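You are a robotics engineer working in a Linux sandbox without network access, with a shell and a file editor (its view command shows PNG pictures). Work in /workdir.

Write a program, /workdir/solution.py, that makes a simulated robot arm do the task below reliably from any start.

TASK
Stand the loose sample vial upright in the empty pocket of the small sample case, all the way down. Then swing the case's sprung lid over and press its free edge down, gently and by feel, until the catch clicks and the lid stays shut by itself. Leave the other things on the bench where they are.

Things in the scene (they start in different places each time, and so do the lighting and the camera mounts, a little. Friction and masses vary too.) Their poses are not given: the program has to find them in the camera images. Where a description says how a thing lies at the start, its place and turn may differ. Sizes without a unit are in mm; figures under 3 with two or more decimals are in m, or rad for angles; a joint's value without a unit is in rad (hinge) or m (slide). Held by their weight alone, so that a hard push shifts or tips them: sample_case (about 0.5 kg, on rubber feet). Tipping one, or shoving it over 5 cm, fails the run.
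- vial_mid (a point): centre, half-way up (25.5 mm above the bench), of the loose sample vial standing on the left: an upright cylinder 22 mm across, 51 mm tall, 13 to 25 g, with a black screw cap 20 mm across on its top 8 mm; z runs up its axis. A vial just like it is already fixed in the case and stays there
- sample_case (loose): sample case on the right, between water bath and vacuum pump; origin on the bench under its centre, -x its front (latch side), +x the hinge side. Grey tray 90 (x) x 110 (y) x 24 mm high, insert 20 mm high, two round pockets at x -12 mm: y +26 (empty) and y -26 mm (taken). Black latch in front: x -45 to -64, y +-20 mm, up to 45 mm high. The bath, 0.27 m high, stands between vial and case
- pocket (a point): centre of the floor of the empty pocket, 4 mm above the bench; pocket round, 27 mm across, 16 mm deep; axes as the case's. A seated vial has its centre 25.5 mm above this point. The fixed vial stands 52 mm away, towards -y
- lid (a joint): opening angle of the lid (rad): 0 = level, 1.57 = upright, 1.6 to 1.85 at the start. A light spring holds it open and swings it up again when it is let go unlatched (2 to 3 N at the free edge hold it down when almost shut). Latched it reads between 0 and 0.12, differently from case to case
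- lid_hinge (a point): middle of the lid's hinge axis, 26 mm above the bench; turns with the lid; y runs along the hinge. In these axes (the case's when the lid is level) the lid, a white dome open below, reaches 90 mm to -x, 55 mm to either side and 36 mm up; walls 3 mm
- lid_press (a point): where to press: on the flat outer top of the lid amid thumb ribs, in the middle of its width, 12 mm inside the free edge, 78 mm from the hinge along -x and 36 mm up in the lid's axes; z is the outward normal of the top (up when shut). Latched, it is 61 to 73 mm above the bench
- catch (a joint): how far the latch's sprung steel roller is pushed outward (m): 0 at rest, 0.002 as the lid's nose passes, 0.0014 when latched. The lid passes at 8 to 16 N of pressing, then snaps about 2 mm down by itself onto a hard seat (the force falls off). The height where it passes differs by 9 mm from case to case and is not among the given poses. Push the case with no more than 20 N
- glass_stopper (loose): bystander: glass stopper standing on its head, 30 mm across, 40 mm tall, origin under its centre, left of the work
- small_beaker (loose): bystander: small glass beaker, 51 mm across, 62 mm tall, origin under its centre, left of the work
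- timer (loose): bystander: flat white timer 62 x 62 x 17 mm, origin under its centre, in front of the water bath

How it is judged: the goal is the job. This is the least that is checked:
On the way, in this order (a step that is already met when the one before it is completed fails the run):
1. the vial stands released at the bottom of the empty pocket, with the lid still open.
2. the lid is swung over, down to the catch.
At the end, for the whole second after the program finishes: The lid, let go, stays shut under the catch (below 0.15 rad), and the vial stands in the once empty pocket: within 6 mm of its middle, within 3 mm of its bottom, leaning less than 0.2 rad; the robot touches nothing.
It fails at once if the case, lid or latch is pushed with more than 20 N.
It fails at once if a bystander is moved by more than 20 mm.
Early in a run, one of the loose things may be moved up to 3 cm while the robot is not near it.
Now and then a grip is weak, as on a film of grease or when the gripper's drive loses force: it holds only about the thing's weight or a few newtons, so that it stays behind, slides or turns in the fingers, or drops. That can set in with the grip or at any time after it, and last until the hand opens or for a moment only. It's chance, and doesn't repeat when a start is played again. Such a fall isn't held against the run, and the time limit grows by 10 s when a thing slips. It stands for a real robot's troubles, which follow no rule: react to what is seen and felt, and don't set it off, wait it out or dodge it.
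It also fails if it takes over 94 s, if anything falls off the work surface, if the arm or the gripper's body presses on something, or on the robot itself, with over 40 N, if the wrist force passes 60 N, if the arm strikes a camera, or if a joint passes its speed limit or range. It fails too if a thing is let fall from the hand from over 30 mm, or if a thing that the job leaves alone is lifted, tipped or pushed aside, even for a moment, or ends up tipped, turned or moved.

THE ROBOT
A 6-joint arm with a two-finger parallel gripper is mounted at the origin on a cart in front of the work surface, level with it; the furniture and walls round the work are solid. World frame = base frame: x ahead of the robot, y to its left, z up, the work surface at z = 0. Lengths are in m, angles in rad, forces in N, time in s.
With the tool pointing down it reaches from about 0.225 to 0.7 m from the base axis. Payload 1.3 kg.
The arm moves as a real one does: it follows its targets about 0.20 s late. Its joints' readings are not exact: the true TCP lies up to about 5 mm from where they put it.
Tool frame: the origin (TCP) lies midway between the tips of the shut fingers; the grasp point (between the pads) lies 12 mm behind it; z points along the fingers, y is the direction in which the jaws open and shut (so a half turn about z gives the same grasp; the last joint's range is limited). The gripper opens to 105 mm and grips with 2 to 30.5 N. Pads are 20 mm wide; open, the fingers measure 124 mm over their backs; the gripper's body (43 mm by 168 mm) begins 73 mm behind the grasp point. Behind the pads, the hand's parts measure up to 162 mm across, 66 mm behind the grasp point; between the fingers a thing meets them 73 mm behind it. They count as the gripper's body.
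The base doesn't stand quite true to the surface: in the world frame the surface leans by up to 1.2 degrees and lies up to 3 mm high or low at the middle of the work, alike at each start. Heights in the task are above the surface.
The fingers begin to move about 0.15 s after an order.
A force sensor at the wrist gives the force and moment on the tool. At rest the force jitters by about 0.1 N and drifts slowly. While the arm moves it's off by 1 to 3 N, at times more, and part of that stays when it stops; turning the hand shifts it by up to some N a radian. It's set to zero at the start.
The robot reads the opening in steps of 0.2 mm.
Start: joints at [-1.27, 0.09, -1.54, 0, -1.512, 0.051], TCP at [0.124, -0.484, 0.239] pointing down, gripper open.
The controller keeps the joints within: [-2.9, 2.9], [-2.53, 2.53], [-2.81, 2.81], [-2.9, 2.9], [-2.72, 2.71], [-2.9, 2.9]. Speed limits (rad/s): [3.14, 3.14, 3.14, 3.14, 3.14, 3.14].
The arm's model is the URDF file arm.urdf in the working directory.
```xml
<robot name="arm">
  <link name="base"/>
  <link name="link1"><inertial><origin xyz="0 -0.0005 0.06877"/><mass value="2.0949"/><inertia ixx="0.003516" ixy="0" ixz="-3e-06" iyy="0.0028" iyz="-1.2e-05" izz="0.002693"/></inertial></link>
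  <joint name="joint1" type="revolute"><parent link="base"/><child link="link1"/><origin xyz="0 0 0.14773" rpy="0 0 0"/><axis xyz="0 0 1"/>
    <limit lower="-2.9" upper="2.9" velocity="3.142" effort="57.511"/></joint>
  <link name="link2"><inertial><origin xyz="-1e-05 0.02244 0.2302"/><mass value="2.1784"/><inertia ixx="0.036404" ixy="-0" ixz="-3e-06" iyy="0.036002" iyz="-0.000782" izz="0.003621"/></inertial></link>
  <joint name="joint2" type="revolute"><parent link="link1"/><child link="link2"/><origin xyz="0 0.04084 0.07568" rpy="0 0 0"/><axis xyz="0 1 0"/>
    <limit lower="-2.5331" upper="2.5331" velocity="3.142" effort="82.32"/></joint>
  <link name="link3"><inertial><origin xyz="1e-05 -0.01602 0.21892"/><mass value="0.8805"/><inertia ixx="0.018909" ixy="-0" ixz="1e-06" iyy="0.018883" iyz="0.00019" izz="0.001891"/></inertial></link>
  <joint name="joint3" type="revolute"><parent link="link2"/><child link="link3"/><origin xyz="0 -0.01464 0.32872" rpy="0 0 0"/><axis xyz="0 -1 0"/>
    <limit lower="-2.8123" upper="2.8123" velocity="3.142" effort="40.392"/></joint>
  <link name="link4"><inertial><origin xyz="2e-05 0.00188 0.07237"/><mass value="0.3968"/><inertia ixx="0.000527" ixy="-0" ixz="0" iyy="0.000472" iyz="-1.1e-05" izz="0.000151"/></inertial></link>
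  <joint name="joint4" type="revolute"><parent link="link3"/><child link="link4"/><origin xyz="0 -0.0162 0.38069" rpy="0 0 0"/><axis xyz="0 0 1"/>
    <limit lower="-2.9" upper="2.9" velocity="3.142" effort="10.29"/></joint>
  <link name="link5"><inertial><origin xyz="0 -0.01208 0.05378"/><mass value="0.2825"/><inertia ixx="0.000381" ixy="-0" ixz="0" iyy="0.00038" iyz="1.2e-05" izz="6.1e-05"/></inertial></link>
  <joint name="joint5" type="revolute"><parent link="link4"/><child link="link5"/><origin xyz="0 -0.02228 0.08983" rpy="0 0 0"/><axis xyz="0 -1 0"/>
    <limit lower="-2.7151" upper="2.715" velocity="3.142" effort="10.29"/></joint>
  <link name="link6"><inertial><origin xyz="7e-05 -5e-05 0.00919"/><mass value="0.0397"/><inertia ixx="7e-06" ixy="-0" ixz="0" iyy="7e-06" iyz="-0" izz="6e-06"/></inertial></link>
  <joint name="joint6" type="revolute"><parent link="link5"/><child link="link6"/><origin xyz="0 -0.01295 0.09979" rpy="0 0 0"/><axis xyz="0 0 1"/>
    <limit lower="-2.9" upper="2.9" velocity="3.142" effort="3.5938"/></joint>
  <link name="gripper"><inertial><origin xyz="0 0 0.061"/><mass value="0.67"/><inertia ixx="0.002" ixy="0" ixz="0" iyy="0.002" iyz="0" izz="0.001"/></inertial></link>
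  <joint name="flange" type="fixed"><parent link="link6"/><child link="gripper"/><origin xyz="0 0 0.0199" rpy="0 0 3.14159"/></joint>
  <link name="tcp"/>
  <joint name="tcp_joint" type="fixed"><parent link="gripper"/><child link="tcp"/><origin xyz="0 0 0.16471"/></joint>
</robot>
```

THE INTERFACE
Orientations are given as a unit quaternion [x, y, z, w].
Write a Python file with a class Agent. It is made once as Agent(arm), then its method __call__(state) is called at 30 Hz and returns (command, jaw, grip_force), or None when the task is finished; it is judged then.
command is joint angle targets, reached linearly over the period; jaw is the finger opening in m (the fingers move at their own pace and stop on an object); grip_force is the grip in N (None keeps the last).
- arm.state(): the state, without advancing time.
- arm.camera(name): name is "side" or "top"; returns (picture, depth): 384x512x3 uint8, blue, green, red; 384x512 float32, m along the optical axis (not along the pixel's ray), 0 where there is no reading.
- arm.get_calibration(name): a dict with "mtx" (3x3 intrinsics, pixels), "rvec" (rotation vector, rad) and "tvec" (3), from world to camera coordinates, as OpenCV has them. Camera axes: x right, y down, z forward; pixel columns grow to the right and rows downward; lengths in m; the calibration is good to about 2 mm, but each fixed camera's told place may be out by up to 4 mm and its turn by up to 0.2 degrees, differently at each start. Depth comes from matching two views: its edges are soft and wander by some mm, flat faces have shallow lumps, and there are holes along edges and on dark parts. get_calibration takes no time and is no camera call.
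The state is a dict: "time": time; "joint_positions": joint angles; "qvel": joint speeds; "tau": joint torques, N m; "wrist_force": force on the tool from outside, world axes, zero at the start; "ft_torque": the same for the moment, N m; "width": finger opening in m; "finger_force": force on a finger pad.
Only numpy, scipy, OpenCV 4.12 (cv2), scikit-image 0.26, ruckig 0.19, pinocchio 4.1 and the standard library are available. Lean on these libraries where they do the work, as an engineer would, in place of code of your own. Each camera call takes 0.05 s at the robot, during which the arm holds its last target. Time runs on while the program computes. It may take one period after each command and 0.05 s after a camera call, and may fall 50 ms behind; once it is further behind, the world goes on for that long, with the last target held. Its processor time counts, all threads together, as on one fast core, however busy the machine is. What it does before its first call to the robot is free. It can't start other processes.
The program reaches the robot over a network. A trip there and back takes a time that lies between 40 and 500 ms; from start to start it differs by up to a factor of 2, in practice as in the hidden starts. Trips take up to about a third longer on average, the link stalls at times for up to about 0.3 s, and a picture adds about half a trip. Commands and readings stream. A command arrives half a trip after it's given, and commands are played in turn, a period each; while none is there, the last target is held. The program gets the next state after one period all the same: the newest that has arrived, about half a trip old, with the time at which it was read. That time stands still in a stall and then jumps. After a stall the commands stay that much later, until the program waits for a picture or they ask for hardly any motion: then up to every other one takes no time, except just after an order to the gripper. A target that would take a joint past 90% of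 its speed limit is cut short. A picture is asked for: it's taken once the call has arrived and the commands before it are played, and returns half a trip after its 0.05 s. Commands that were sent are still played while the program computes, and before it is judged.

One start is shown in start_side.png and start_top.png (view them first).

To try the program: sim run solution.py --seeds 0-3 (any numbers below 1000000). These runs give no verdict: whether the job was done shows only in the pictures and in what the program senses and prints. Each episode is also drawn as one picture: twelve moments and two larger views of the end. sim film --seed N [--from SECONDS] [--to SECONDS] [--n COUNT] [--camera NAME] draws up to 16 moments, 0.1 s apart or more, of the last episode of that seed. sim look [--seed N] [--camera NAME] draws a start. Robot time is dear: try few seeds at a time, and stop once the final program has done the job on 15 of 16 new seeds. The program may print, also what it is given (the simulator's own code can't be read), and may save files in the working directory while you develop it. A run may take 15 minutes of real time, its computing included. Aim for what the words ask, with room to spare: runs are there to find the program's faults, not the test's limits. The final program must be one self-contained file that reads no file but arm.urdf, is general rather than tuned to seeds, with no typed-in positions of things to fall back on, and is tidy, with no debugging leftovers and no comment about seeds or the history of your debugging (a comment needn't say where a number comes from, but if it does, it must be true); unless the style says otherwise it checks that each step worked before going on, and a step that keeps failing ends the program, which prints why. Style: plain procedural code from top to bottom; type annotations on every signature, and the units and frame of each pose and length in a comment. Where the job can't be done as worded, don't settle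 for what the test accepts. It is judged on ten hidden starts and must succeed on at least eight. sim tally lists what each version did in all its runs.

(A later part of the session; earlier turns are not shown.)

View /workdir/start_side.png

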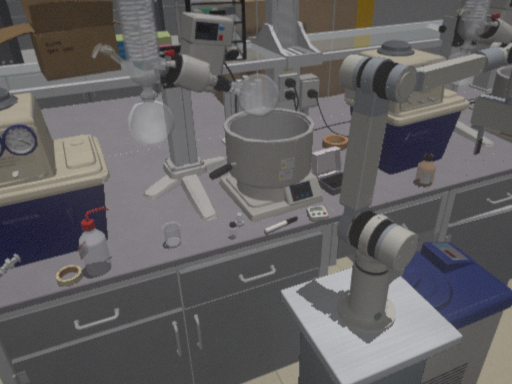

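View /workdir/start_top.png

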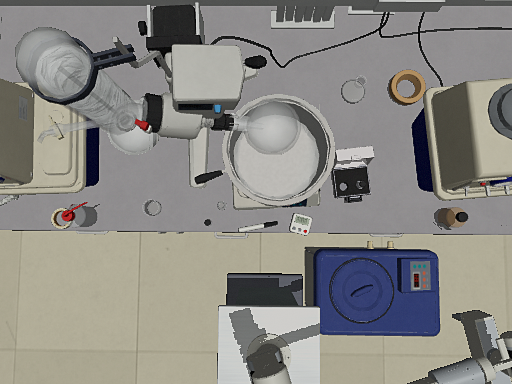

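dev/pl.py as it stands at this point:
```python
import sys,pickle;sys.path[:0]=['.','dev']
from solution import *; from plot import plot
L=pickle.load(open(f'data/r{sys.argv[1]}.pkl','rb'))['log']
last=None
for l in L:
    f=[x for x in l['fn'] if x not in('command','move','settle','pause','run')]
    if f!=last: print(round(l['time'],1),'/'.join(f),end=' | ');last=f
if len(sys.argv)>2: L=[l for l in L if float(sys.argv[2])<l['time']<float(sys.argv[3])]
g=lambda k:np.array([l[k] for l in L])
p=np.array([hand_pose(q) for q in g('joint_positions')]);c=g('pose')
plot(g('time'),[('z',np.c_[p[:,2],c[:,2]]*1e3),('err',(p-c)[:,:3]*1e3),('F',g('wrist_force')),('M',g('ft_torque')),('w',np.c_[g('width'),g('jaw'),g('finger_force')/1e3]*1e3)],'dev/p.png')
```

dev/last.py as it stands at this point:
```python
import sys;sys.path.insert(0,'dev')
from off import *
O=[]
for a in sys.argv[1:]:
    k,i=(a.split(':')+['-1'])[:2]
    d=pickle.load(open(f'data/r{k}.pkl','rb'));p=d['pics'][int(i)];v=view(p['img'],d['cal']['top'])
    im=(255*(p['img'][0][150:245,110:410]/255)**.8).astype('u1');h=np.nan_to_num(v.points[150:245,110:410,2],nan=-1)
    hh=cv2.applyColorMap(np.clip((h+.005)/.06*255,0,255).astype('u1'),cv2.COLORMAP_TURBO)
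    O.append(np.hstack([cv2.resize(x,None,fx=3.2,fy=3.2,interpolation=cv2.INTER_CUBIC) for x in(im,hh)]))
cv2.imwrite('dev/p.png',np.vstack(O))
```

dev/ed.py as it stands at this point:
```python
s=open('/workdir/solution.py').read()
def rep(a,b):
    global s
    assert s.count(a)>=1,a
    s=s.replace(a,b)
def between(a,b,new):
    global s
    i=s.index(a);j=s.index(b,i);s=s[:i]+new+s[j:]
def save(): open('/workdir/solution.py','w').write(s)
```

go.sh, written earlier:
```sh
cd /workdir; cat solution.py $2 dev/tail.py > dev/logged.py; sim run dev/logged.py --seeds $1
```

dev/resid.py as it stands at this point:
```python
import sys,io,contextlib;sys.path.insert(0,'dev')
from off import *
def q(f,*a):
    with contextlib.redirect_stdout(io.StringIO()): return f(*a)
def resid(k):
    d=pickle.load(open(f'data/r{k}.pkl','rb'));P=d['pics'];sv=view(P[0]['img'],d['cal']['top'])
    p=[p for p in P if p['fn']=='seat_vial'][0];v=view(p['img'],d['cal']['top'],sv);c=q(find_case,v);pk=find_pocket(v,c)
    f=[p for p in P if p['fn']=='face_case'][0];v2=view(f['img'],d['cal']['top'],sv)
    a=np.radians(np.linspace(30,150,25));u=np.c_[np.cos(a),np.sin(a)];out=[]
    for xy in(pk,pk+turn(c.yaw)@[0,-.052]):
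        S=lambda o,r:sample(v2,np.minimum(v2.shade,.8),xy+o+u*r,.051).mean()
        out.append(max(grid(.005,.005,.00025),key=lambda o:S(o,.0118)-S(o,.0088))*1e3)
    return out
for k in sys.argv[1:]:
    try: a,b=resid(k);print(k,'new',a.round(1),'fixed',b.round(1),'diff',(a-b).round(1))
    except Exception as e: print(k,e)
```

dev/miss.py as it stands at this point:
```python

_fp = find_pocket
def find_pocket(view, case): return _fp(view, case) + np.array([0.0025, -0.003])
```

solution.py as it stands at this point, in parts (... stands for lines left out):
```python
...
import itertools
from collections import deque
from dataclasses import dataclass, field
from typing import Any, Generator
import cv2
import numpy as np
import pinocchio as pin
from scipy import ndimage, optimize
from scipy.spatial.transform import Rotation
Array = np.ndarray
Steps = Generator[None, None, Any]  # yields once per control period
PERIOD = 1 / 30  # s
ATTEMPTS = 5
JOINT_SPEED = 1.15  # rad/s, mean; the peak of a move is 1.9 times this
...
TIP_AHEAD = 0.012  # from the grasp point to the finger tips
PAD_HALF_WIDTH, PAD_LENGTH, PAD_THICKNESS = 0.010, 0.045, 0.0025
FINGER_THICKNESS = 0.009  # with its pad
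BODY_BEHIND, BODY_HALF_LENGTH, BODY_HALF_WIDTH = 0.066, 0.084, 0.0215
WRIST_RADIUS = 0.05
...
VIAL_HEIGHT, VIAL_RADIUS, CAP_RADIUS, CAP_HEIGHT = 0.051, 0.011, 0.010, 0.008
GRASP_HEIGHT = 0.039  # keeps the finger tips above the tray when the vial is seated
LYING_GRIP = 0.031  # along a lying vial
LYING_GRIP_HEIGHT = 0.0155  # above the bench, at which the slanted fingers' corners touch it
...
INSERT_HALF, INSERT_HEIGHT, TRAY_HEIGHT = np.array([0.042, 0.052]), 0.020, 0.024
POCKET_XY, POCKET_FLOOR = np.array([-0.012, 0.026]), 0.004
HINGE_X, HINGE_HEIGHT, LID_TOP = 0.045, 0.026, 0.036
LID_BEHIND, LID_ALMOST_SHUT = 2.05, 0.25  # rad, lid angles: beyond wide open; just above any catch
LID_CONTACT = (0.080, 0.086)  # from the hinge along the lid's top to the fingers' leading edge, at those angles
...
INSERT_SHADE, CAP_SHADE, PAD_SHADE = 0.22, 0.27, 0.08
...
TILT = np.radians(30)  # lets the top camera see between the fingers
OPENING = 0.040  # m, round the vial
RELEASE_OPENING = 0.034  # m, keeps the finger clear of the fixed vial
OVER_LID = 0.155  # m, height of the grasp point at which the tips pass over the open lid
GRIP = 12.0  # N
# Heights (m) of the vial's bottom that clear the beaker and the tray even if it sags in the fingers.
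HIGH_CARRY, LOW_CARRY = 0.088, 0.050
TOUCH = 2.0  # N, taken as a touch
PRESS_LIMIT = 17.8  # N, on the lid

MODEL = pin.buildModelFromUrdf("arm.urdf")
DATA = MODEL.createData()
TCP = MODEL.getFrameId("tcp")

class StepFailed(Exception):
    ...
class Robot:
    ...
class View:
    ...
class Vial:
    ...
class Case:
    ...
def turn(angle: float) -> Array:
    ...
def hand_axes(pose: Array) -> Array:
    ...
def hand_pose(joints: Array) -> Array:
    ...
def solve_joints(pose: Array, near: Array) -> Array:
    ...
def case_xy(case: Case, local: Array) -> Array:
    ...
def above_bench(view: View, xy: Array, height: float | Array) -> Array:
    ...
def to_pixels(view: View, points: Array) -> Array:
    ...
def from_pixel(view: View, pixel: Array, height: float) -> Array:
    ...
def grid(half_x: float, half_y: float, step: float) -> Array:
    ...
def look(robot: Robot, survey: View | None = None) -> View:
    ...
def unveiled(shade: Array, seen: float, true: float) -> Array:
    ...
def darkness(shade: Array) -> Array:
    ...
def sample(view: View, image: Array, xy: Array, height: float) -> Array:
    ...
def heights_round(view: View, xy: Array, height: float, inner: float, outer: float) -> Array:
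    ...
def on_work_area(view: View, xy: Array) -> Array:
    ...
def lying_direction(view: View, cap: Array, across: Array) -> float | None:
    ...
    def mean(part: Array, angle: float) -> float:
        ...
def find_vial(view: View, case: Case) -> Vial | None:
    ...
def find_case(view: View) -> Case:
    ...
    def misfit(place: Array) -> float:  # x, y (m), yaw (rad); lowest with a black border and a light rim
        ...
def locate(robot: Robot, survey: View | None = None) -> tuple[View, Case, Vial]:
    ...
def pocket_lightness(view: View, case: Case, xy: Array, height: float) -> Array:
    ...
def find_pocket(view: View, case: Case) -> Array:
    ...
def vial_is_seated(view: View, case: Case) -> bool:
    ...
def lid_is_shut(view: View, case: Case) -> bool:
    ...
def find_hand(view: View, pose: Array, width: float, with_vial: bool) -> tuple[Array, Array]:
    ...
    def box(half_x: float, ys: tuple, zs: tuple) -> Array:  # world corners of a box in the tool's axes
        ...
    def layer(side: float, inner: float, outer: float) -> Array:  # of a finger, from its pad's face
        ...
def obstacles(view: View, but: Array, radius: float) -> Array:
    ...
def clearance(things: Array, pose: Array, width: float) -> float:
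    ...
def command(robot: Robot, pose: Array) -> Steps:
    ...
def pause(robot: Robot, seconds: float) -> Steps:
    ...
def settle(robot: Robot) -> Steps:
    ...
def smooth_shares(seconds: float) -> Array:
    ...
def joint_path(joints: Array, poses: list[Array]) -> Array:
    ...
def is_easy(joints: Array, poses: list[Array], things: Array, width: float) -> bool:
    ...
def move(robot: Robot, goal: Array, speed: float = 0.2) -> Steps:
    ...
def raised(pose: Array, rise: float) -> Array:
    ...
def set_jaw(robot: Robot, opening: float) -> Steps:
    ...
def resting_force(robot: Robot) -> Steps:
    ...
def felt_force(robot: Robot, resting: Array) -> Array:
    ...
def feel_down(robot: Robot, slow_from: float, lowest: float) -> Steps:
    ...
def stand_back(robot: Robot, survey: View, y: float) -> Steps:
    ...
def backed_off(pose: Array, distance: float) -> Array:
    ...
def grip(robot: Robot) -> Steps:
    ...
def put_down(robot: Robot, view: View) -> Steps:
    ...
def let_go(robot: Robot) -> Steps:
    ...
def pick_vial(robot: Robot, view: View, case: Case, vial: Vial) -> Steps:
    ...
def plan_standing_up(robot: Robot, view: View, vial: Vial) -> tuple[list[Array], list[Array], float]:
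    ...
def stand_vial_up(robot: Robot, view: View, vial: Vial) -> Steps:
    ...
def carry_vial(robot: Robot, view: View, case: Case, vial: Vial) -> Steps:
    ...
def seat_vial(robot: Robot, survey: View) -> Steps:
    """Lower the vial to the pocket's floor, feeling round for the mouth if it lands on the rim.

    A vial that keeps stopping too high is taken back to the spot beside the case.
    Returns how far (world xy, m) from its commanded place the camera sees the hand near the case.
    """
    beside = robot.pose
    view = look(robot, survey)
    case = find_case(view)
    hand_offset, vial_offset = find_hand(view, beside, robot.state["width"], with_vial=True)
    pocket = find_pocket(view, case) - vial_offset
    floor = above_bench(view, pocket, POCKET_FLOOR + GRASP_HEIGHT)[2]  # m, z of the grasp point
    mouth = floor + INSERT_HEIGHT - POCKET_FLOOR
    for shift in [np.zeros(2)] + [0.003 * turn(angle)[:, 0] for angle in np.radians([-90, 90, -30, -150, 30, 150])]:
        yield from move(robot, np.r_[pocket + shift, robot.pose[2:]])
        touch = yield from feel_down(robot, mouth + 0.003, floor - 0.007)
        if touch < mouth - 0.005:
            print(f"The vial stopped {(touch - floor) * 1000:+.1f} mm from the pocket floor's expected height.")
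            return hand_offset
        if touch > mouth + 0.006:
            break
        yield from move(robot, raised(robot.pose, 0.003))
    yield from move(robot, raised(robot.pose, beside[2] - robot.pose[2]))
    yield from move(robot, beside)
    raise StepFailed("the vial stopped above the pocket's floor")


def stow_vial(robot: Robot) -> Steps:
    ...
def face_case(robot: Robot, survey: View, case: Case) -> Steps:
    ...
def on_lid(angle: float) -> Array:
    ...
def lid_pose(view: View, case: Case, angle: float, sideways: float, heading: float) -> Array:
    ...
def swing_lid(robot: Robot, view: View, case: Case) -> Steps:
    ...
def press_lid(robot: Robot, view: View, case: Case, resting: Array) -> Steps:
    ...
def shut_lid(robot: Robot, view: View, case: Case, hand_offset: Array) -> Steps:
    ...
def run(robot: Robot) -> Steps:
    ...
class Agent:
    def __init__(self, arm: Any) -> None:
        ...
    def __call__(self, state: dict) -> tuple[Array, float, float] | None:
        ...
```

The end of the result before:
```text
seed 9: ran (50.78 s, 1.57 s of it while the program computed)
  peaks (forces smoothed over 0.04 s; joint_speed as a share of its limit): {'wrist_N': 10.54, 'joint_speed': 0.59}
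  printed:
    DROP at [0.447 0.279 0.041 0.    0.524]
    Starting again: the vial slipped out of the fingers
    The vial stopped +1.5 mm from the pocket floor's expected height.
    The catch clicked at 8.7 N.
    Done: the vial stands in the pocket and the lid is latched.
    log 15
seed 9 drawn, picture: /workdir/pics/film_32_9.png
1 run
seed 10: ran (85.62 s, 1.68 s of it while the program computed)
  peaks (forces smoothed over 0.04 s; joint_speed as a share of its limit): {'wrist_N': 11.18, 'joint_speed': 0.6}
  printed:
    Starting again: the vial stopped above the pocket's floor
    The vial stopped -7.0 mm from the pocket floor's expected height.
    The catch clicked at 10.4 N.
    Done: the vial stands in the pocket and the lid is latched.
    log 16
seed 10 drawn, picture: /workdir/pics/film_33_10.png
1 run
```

```bash
cd /workdir; python3 dev/pl.py 15 20 36 >/dev/null; cp dev/p.png dev/p2.png; python3 dev/pl.py 16 13 68; python3 dev/last.py 16:-2 >/dev/null 2>&1; cp dev/p.png dev/p3.png; python3 dev/pl.py 16 13 68 >/dev/null
```

View /workdir/dev/p.png

View /workdir/dev/p2.png

View /workdir/dev/p3.png

```text
0.0 stow_vial | 1.9 stow_vial/stand_back | 4.6 stow_vial/pick_vial | 8.2 stow_vial/pick_vial/grip | 8.5 stow_vial/pick_vial/grip/grip | 9.2 stow_vial/pick_vial/grip/grip/set_jaw | 9.8 stow_vial/carry_vial | 15.0 stow_vial/seat_vial | 16.2 stow_vial/seat_vial/feel_down/resting_force | 17.1 stow_vial/seat_vial/feel_down | 20.6 stow_vial/seat_vial | 21.0 stow_vial/seat_vial/feel_down/resting_force | 22.1 stow_vial/seat_vial/feel_down | 23.6 stow_vial/seat_vial | 24.0 stow_vial/seat_vial/feel_down/resting_force | 24.9 stow_vial/seat_vial/feel_down | 26.3 stow_vial/seat_vial | 26.7 stow_vial/seat_vial/feel_down/resting_force | 27.8 stow_vial/seat_vial/feel_down | 29.1 stow_vial/seat_vial | 29.5 stow_vial/seat_vial/feel_down/resting_force | 30.4 stow_vial/seat_vial/feel_down | 31.7 stow_vial/seat_vial | 32.1 stow_vial/seat_vial/feel_down/resting_force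 | 33.3 stow_vial/seat_vial/feel_down | 34.7 stow_vial/seat_vial | 35.1 stow_vial/seat_vial/feel_down/resting_force | 36.0 stow_vial/seat_vial/feel_down | 37.3 stow_vial/seat_vial | 38.7 stow_vial/put_down/feel_down/resting_force | 39.7 stow_vial/put_down/feel_down | 43.3 stow_vial/let_go/set_jaw | 43.9 stow_vial/let_go | 44.5 stow_vial/stand_back | 45.9 stow_vial/pick_vial | 49.1 stow_vial/pick_vial/grip/grip | 49.8 stow_vial/pick_vial/grip/grip/set_jaw | 50.4 stow_vial/carry_vial | 52.6 stow_vial/seat_vial | 53.8 stow_vial/seat_vial/feel_down/resting_force | 54.8 stow_vial/seat_vial/feel_down | 61.4 stow_vial/let_go/set_jaw | 62.0 stow_vial/let_go | 62.7 stow_vial/face_case | 66.8 shut_lid/swing_lid | 69.6 shut_lid/swing_lid/resting_force | 70.4 shut_lid/swing_lid | 73.9 shut_lid/press_lid | 81.0 shut_lid | 82.3 shut_lid/face_case | 83.9  |
```

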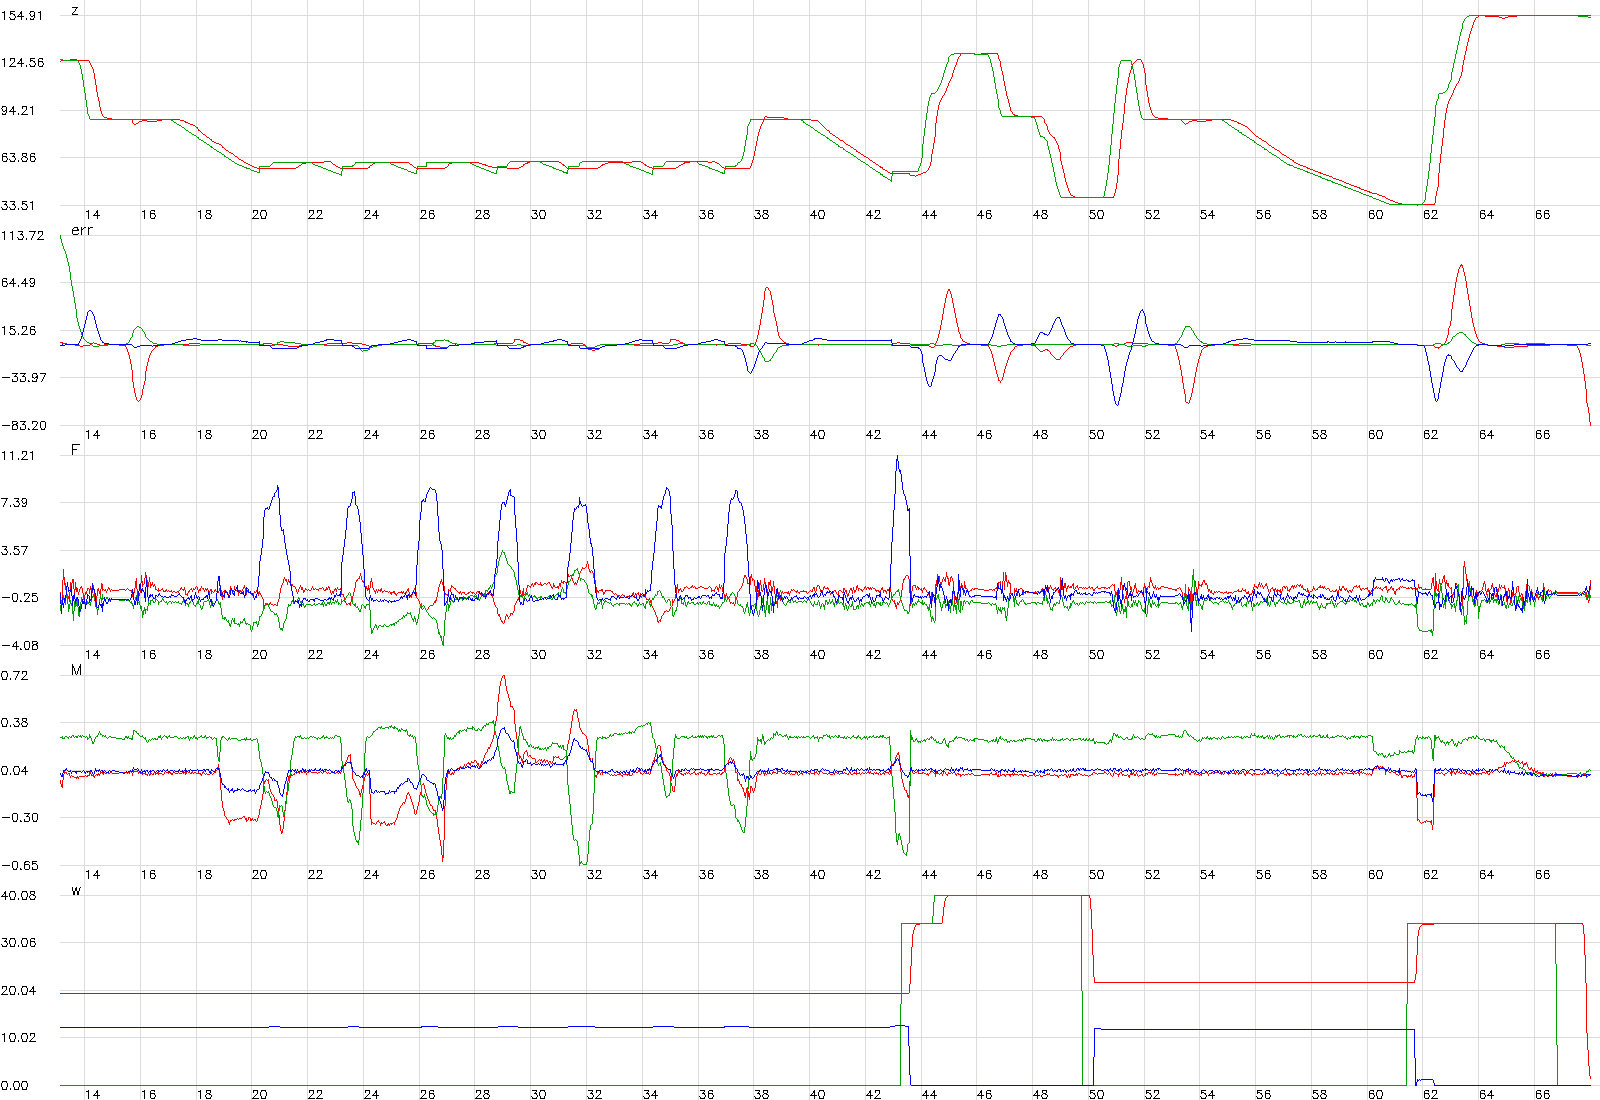

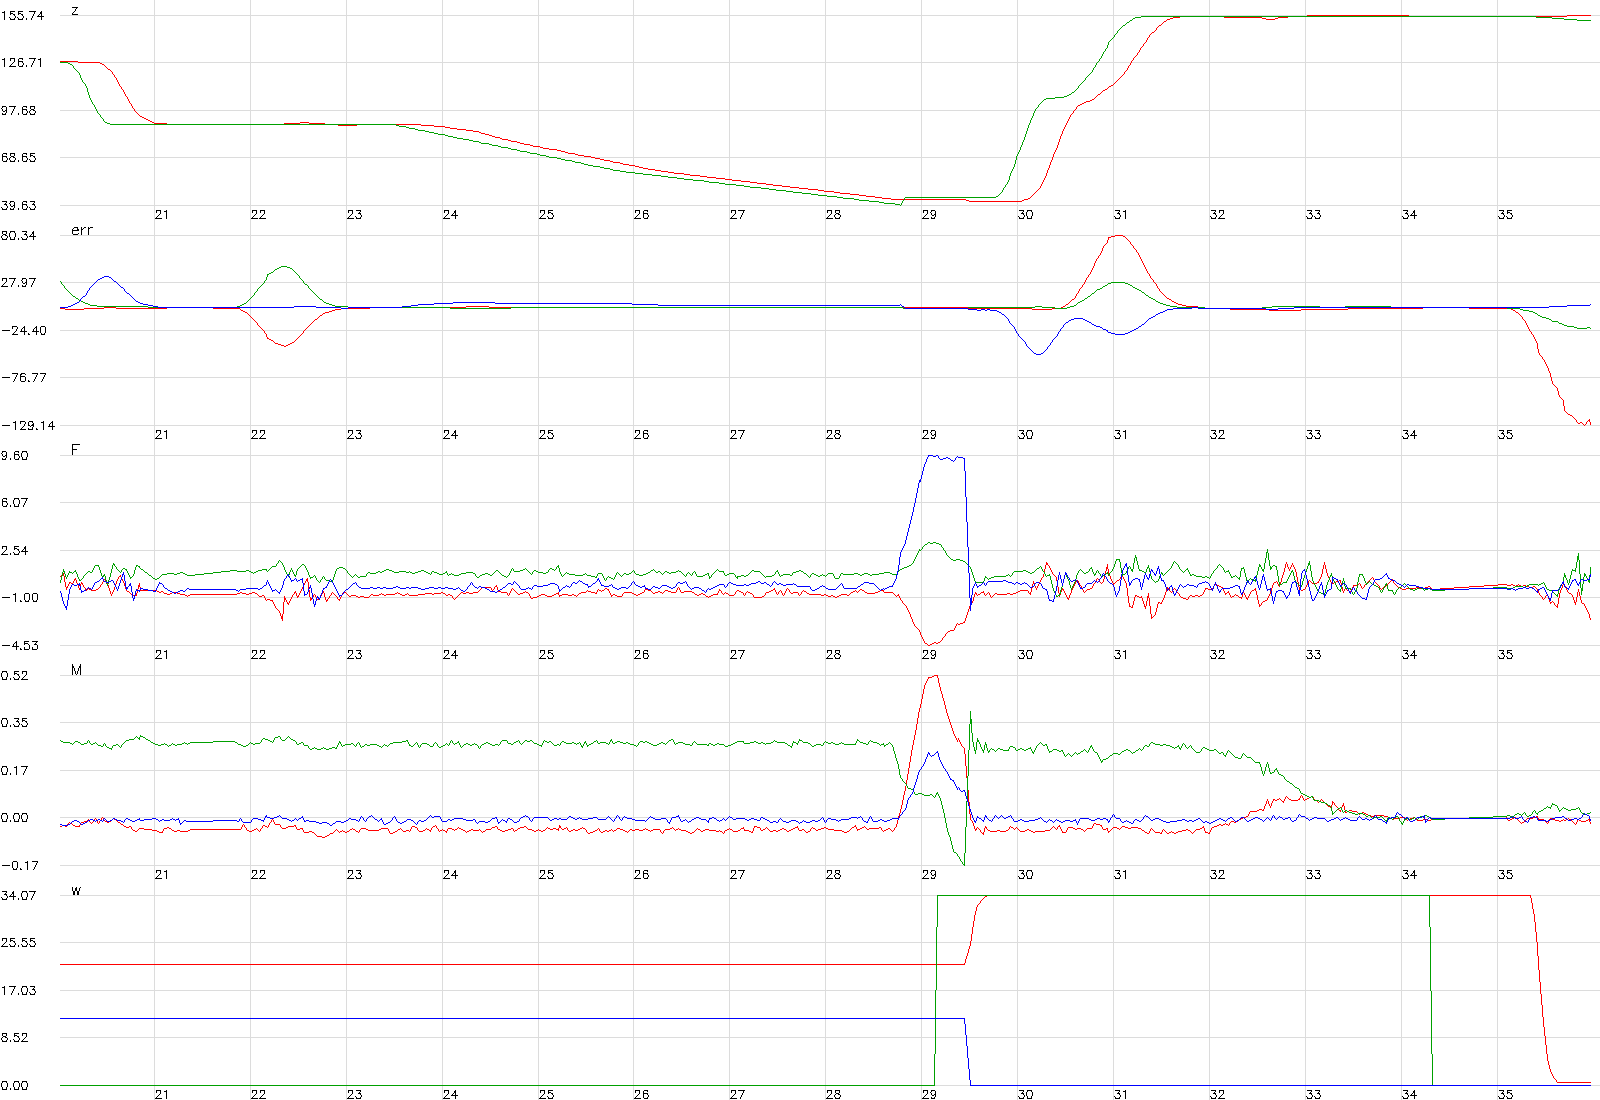

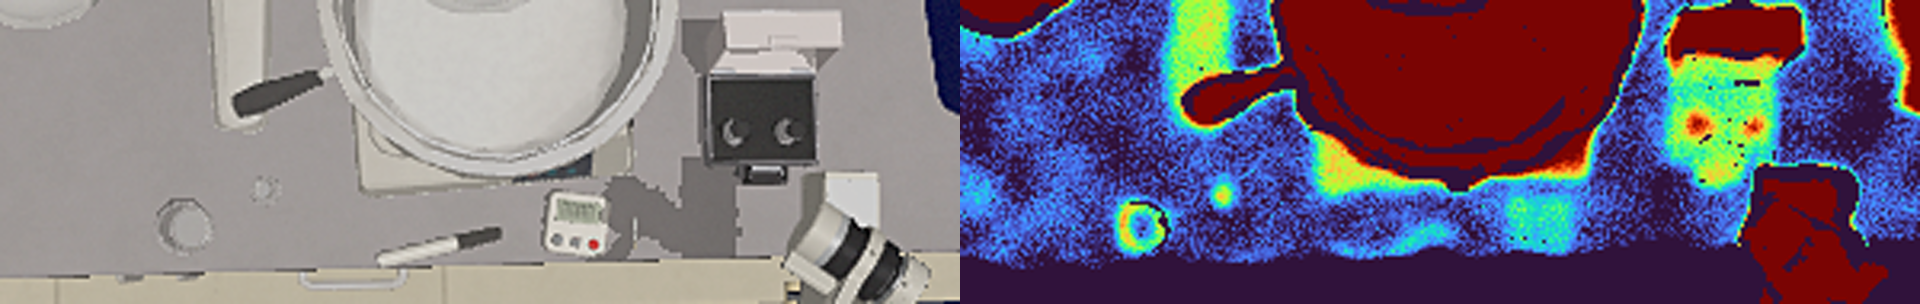

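```bash
cd /workdir; sed -i "s/p=\[p for p in P if p\['fn'\]=='seat_vial'\]\[0\]/p=[p for p in P if p['fn']=='seat_vial'][-1]/" dev/resid.py; python3 dev/resid.py 9 10 11 12 14 15 16 3 1 2
```

```text
9 new [0. 1.] fixed [-0.7 -0.3] diff [0.7 1.3]
10 new [-1.   1.5] fixed [-0.3  0.7] diff [-0.7  0.8]
11 new [-0.5  2.5] fixed [0. 0.] diff [-0.5  2.5]
12 new [-0.5  1.7] fixed [0.5 1.3] diff [-1.   0.5]
14 new [0.3 2.5] fixed [0.  1.3] diff [0.3 1.2]
15 new [ 1.  -1.7] fixed [0.  0.5] diff [ 1.  -2.2]
16 new [-0.7  4.2] fixed [-0.5  1. ] diff [-0.3  3.2]
3 new [-0.3 -1.3] fixed [0.3 0.7] diff [-0.5 -2. ]
1 new [-0.7  1. ] fixed [-0.5  0.5] diff [-0.3  0.5]
2 new [-1.3  2.3] fixed [-0.3  1. ] diff [-1.   1.3]
```

```bash
cd /workdir; python3 - <<'E'
import sys;sys.path.insert(0,'dev')
from ed import *
rep("TOUCH = 2.0","AIM_TRIM = 0.001  # m; without it the vial lands about this far to the camera's side of the pocket's middle\nTOUCH = 2.0")
rep('''    pocket = find_pocket(view, case) - vial_offset
''','''    away = case.origin - view.centre[:2]
    pocket = find_pocket(view, case) - vial_offset + AIM_TRIM * away / np.linalg.norm(away)
''')
rep("mouth + 0.003, floor - 0.007)","mouth + 0.003, floor - 0.004)")
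save()
E
sed -i 's/0.0025, -0.003/0.003, 0.0035/' dev/miss.py; bash dev/go.sh 12 dev/miss.py; python3 dev/pl.py 17 | cut -c1-900
```

```text
seed 12: ran (48.77 s, 1.02 s of it while the program computed)
  peaks (forces smoothed over 0.04 s; joint_speed as a share of its limit): {'wrist_N': 11.4, 'joint_speed': 0.59}
  printed:
    The vial stopped +1.6 mm from the pocket floor's expected height.
    The catch clicked at 11.0 N.
    Done: the vial stands in the pocket and the lid is latched.
    log 17
seed 12 drawn, picture: /workdir/pics/film_34_12.png
1 run
0.0 stow_vial | 1.8 stow_vial/stand_back | 4.6 stow_vial/pick_vial | 8.0 stow_vial/pick_vial/grip | 8.6 stow_vial/pick_vial/grip/set_jaw | 9.2 stow_vial/carry_vial | 14.3 stow_vial/seat_vial | 15.5 stow_vial/seat_vial/feel_down/resting_force | 16.5 stow_vial/seat_vial/feel_down | 19.7 stow_vial/seat_vial | 20.1 stow_vial/seat_vial/feel_down/resting_force | 21.2 stow_vial/seat_vial/feel_down | 24.6 stow_vial/let_go/set_jaw | 25.2 stow_vial/let_go | 25.8 stow_vial/face_case | 29.8 shut_lid/swing_lid | 32.6 shut_lid/swing_lid/resting_force | 33.4 shut_lid/swing_lid | 36.9 shut_lid/press_lid | 44.2 shut_lid | 45.5 shut_lid/face_case | 47.1  |
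```

```bash
cd /workdir; sim run solution.py --seeds 100-103; sim run solution.py --seeds 104-107
```

```text
seed 100: ran (44.19 s, 1.15 s of it while the program computed)
  peaks (forces smoothed over 0.04 s; joint_speed as a share of its limit): {'wrist_N': 9.92, 'joint_speed': 0.6}
  printed:
    The vial stopped -0.9 mm from the pocket floor's expected height.
    The catch clicked at 9.5 N.
    Done: the vial stands in the pocket and the lid is latched.
seed 101: ran (50.03 s, 1.4 s of it while the program computed)
  peaks (forces smoothed over 0.04 s; joint_speed as a share of its limit): {'wrist_N': 9.33, 'joint_speed': 0.59}
  printed:
    Starting again: the vial slipped out of the fingers
    The vial stopped +0.1 mm from the pocket floor's expected height.
    The catch clicked at 8.3 N.
    Done: the vial stands in the pocket and the lid is latched.
seed 102: ran (45.1 s, 1.11 s of it while the program computed)
  peaks (forces smoothed over 0.04 s; joint_speed as a share of its limit): {'wrist_N': 10.51, 'joint_speed': 0.61}
  printed:
    The vial stopped +1.0 mm from the pocket floor's expected height.
    The catch clicked at 10.2 N.
    Done: the vial stands in the pocket and the lid is latched.
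seed 103: ran (48.03 s, 1.06 s of it while the program computed)
  peaks (forces smoothed over 0.04 s; joint_speed as a share of its limit): {'wrist_N': 11.57, 'joint_speed': 0.64}
  printed:
    The vial stopped +2.5 mm from the pocket floor's expected height.
    The catch clicked at 11.1 N.
    Done: the vial stands in the pocket and the lid is latched.
seed 100 drawn, picture: /workdir/pics/film_38_100.png
seed 101 drawn, picture: /workdir/pics/film_38_101.png
seed 102 drawn, picture: /workdir/pics/film_38_102.png
seed 103 drawn, picture: /workdir/pics/film_38_103.png
4 run
seed 104: ran (40.92 s, 1.16 s of it while the program computed)
  peaks (forces smoothed over 0.04 s; joint_speed as a share of its limit): {'wrist_N': 9.48, 'joint_speed': 0.61}
  printed:
    The vial stopped +6.2 mm from the pocket floor's expected height.
    The catch clicked at 8.7 N.
    Done: the vial stands in the pocket and the lid is latched.
seed 105: ran (43.51 s, 1.05 s of it while the program computed)
  peaks (forces smoothed over 0.04 s; joint_speed as a share of its limit): {'wrist_N': 11.31, 'joint_speed': 0.57}
  printed:
    The vial stopped +2.5 mm from the pocket floor's expected height.
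    The catch clicked at 10.7 N.
    Done: the vial stands in the pocket and the lid is latched.
seed 106: ran (46.07 s, 1.13 s of it while the program computed)
  peaks (forces smoothed over 0.04 s; joint_speed as a share of its limit): {'wrist_N': 11.63, 'joint_speed': 0.61}
  printed:
    The vial stopped +0.2 mm from the pocket floor's expected height.
    The catch clicked at 11.1 N.
    Done: the vial stands in the pocket and the lid is latched.
seed 107: ran (44.32 s, 1.14 s of it while the program computed)
  peaks (forces smoothed over 0.04 s; joint_speed as a share of its limit): {'wrist_N': 11.31, 'joint_speed': 0.6}
  printed:
    The vial stopped +0.5 mm from the pocket floor's expected height.
    The catch clicked at 10.1 N.
    Done: the vial stands in the pocket and the lid is latched.
seed 104 drawn, picture: /workdir/pics/film_42_104.png
seed 105 drawn, picture: /workdir/pics/film_42_105.png
seed 106 drawn, picture: /workdir/pics/film_42_106.png
seed 107 drawn, picture: /workdir/pics/film_42_107.png
4 run
```

```bash
cd /workdir; sim run solution.py --seeds 108-111 | grep -v drawn; sim run solution.py --seeds 112-115 | grep -v drawn; sim film --seed 104 --from 8 --to 30 --n 12 --camera top; sim tally | tail -4
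```

```text
seed 108: ran (45.78 s, 1.1 s of it while the program computed)
  peaks (forces smoothed over 0.04 s; joint_speed as a share of its limit): {'wrist_N': 11.3, 'joint_speed': 0.6}
  printed:
    The vial stopped -0.6 mm from the pocket floor's expected height.
    The catch clicked at 10.6 N.
    Done: the vial stands in the pocket and the lid is latched.
seed 109: ran (45.63 s, 1.07 s of it while the program computed)
  peaks (forces smoothed over 0.04 s; joint_speed as a share of its limit): {'wrist_N': 10.96, 'joint_speed': 0.59}
  printed:
    The vial stopped -1.6 mm from the pocket floor's expected height.
    The catch clicked at 10.0 N.
    Done: the vial stands in the pocket and the lid is latched.
seed 110: ran (44.93 s, 1.18 s of it while the program computed)
  peaks (forces smoothed over 0.04 s; joint_speed as a share of its limit): {'wrist_N': 9.08, 'joint_speed': 0.61}
  printed:
    The vial stopped -4.0 mm from the pocket floor's expected height.
    The catch clicked at 8.8 N.
    Done: the vial stands in the pocket and the lid is latched.
seed 111: ran (46.04 s, 1.16 s of it while the program computed)
  peaks (forces smoothed over 0.04 s; joint_speed as a share of its limit): {'wrist_N': 10.68, 'joint_speed': 0.61}
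  printed:
    The vial stopped +0.5 mm from the pocket floor's expected height.
    The catch clicked at 10.1 N.
    Done: the vial stands in the pocket and the lid is latched.
4 run
seed 112: ran (44.98 s, 1.05 s of it while the program computed)
  peaks (forces smoothed over 0.04 s; joint_speed as a share of its limit): {'wrist_N': 10.67, 'joint_speed': 0.59}
  printed:
    The vial stopped +0.9 mm from the pocket floor's expected height.
    The catch clicked at 10.3 N.
    Done: the vial stands in the pocket and the lid is latched.
seed 113: ran (42.6 s, 1.05 s of it while the program computed)
  peaks (forces smoothed over 0.04 s; joint_speed as a share of its limit): {'wrist_N': 8.62, 'joint_speed': 0.59}
  printed:
    The vial stopped +0.7 mm from the pocket floor's expected height.
    The catch clicked at 8.2 N.
    Done: the vial stands in the pocket and the lid is latched.
seed 114: ran (44.19 s, 1.07 s of it while the program computed)
  peaks (forces smoothed over 0.04 s; joint_speed as a share of its limit): {'wrist_N': 9.93, 'joint_speed': 0.62}
  printed:
    The vial stopped +0.3 mm from the pocket floor's expected height.
    The catch clicked at 9.7 N.
    Done: the vial stands in the pocket and the lid is latched.
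seed 115: ran (44.04 s, 1.08 s of it while the program computed)
  peaks (forces smoothed over 0.04 s; joint_speed as a share of its limit): {'wrist_N': 11.98, 'joint_speed': 0.61}
  printed:
    The vial stopped +0.1 mm from the pocket floor's expected height.
    The catch clicked at 10.7 N.
    Done: the vial stands in the pocket and the lid is latched.
4 run
picture: /workdir/pics/part_0_104.png
version 14, dev/logged.py: 1 runs, on seeds 9; peak wrist force 10 N, highest fall 0 mm, largest shift of a thing to be left alone 0 mm
version 15, dev/logged.py: 1 runs, on seeds 10; peak wrist force 11 N, highest fall 0 mm, largest shift of a thing to be left alone 0 mm
version 16, dev/logged.py: 1 runs, on seeds 12; peak wrist force 11 N, highest fall 0 mm, largest shift of a thing to be left alone 0 mm
version 17, solution.py as it stands: 16 runs, on seeds 100-115; peak wrist force 12 N, highest fall 0 mm, largest shift of a thing to be left alone 0 mm
```

View /workdir/pics/part_0_104.png

```bash
cd /workdir; python3 - <<'E'
import cv2,glob,numpy as np
O=[]
for s in range(100,116):
    im=cv2.imread(glob.glob(f'pics/film_*_{s}.png')[0])[675:,:600][185:300,120:520]
    O.append(cv2.putText(cv2.resize(im,None,fx=1.2,fy=1.2),str(s),(215,25),0,.7,(0,0,255),2))
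cv2.imwrite('dev/p.png',np.vstack([np.hstack(O[i:i+4]) for i in range(0,16,4)]))
E
sim film --seed 110 --from 25 --to 27 --n 2 --camera top; python3 -c "
import cv2,glob;print([(f,cv2.imread(f).shape) for f in glob.glob('pics/part*')])"
```

View /workdir/dev/p.png

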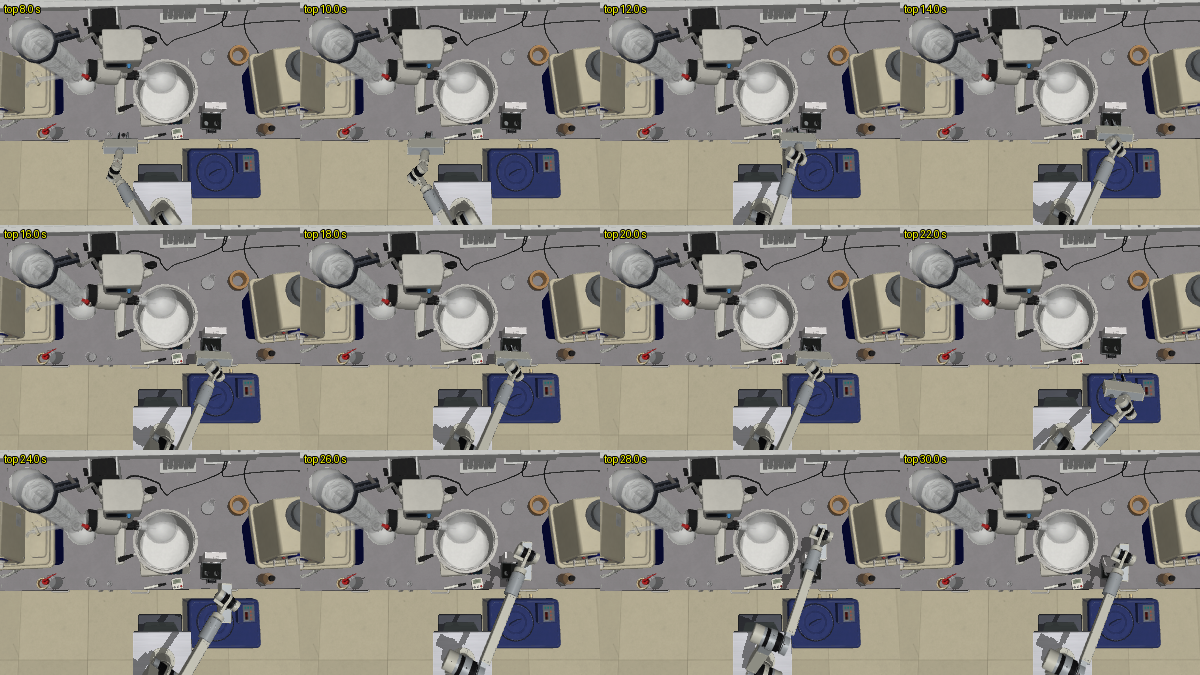

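```text
picture: /workdir/pics/part_1_110.png
[('pics/part_1_110.png', (450, 1200, 3)), ('pics/part_0_104.png', (675, 1200, 3))]
```

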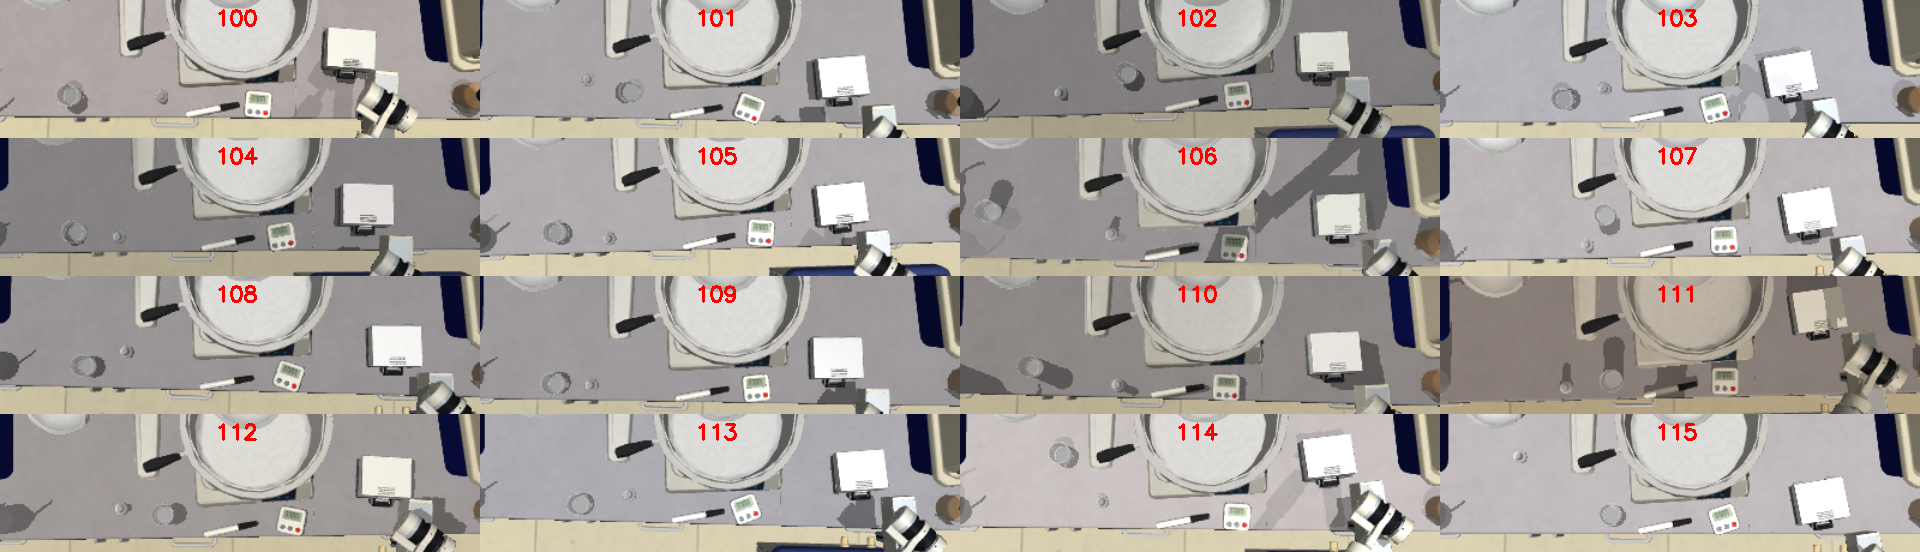

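```bash
cd /workdir; python3 - <<'E'
import cv2,subprocess,numpy as np
T=dict(zip(range(100,116),[44.19,50.03,45.1,48.03,40.92,43.51,46.07,44.32,45.78,45.63,44.93,46.04,44.98,42.6,44.19,44.04]))
O=[]
for s,t in T.items():
    f=subprocess.run(f'sim film --seed {s} --from {t-21.5:.1f} --to {t-19.5:.1f} --n 2 --camera top',shell=True,capture_output=True,text=True).stdout.split()[-1]
    im=cv2.imread(f);o=np.hstack([im[185:275,x+385:x+475] for x in(0,600)])
    O.append(cv2.putText(cv2.resize((255*(o/255)**.7).astype('u1'),None,fx=2.6,fy=2.6,interpolation=cv2.INTER_CUBIC),str(s),(5,20),0,.7,(0,0,255),2))
cv2.imwrite('dev/p.png',np.vstack([np.hstack(O[i:i+4]) for i in range(0,16,4)]))
E
grep -n -i -E "seed|debug|print" solution.py; sim tally | tail -1
```

View /workdir/dev/p.png

```text
686:            print(f"The vial stopped {(touch - floor) * 1000:+.1f} mm from the pocket floor's expected height.")
716:            print(f"Starting again: {failure}")
787:            print(f"The catch clicked at {peak:.1f} N.")
808:            print(f"Letting go of the lid: {failure}")
824:    print("Done: the vial stands in the pocket and the lid is latched.")
843:            print(f"Stopped: {failure}")
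version 17, solution.py as it stands: 16 runs, on seeds 100-115; peak wrist force 12 N, highest fall 0 mm, largest shift of a thing to be left alone 0 mm
```

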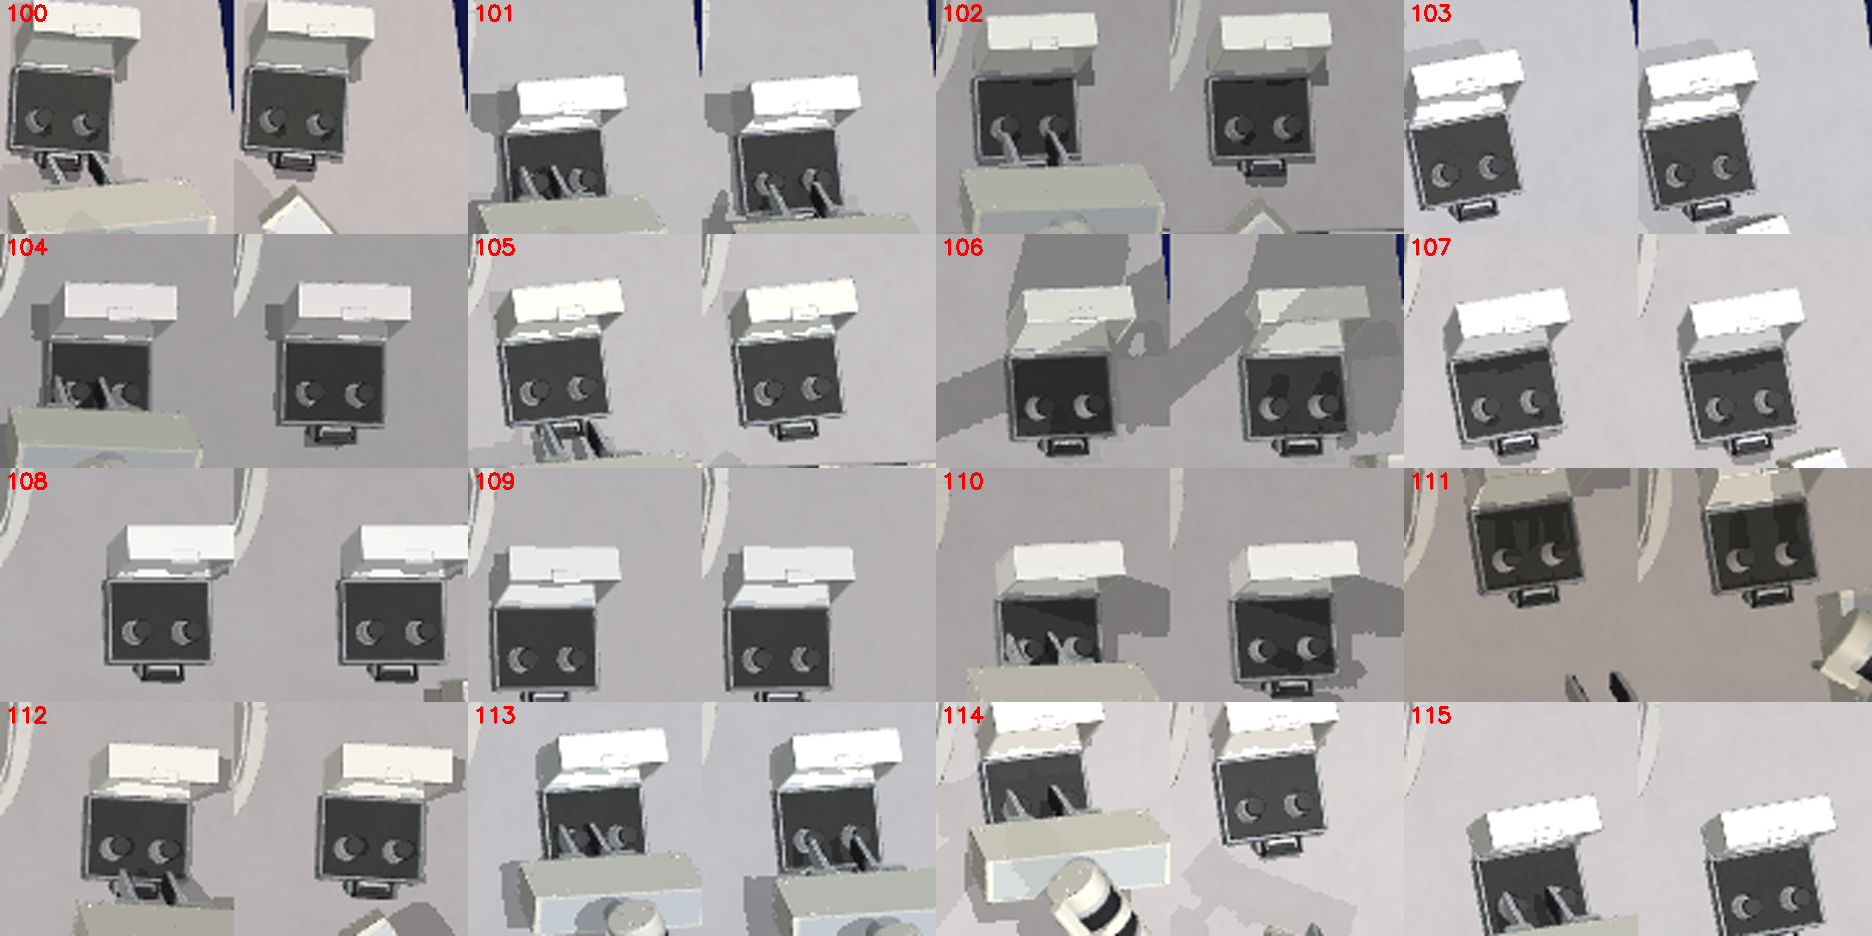

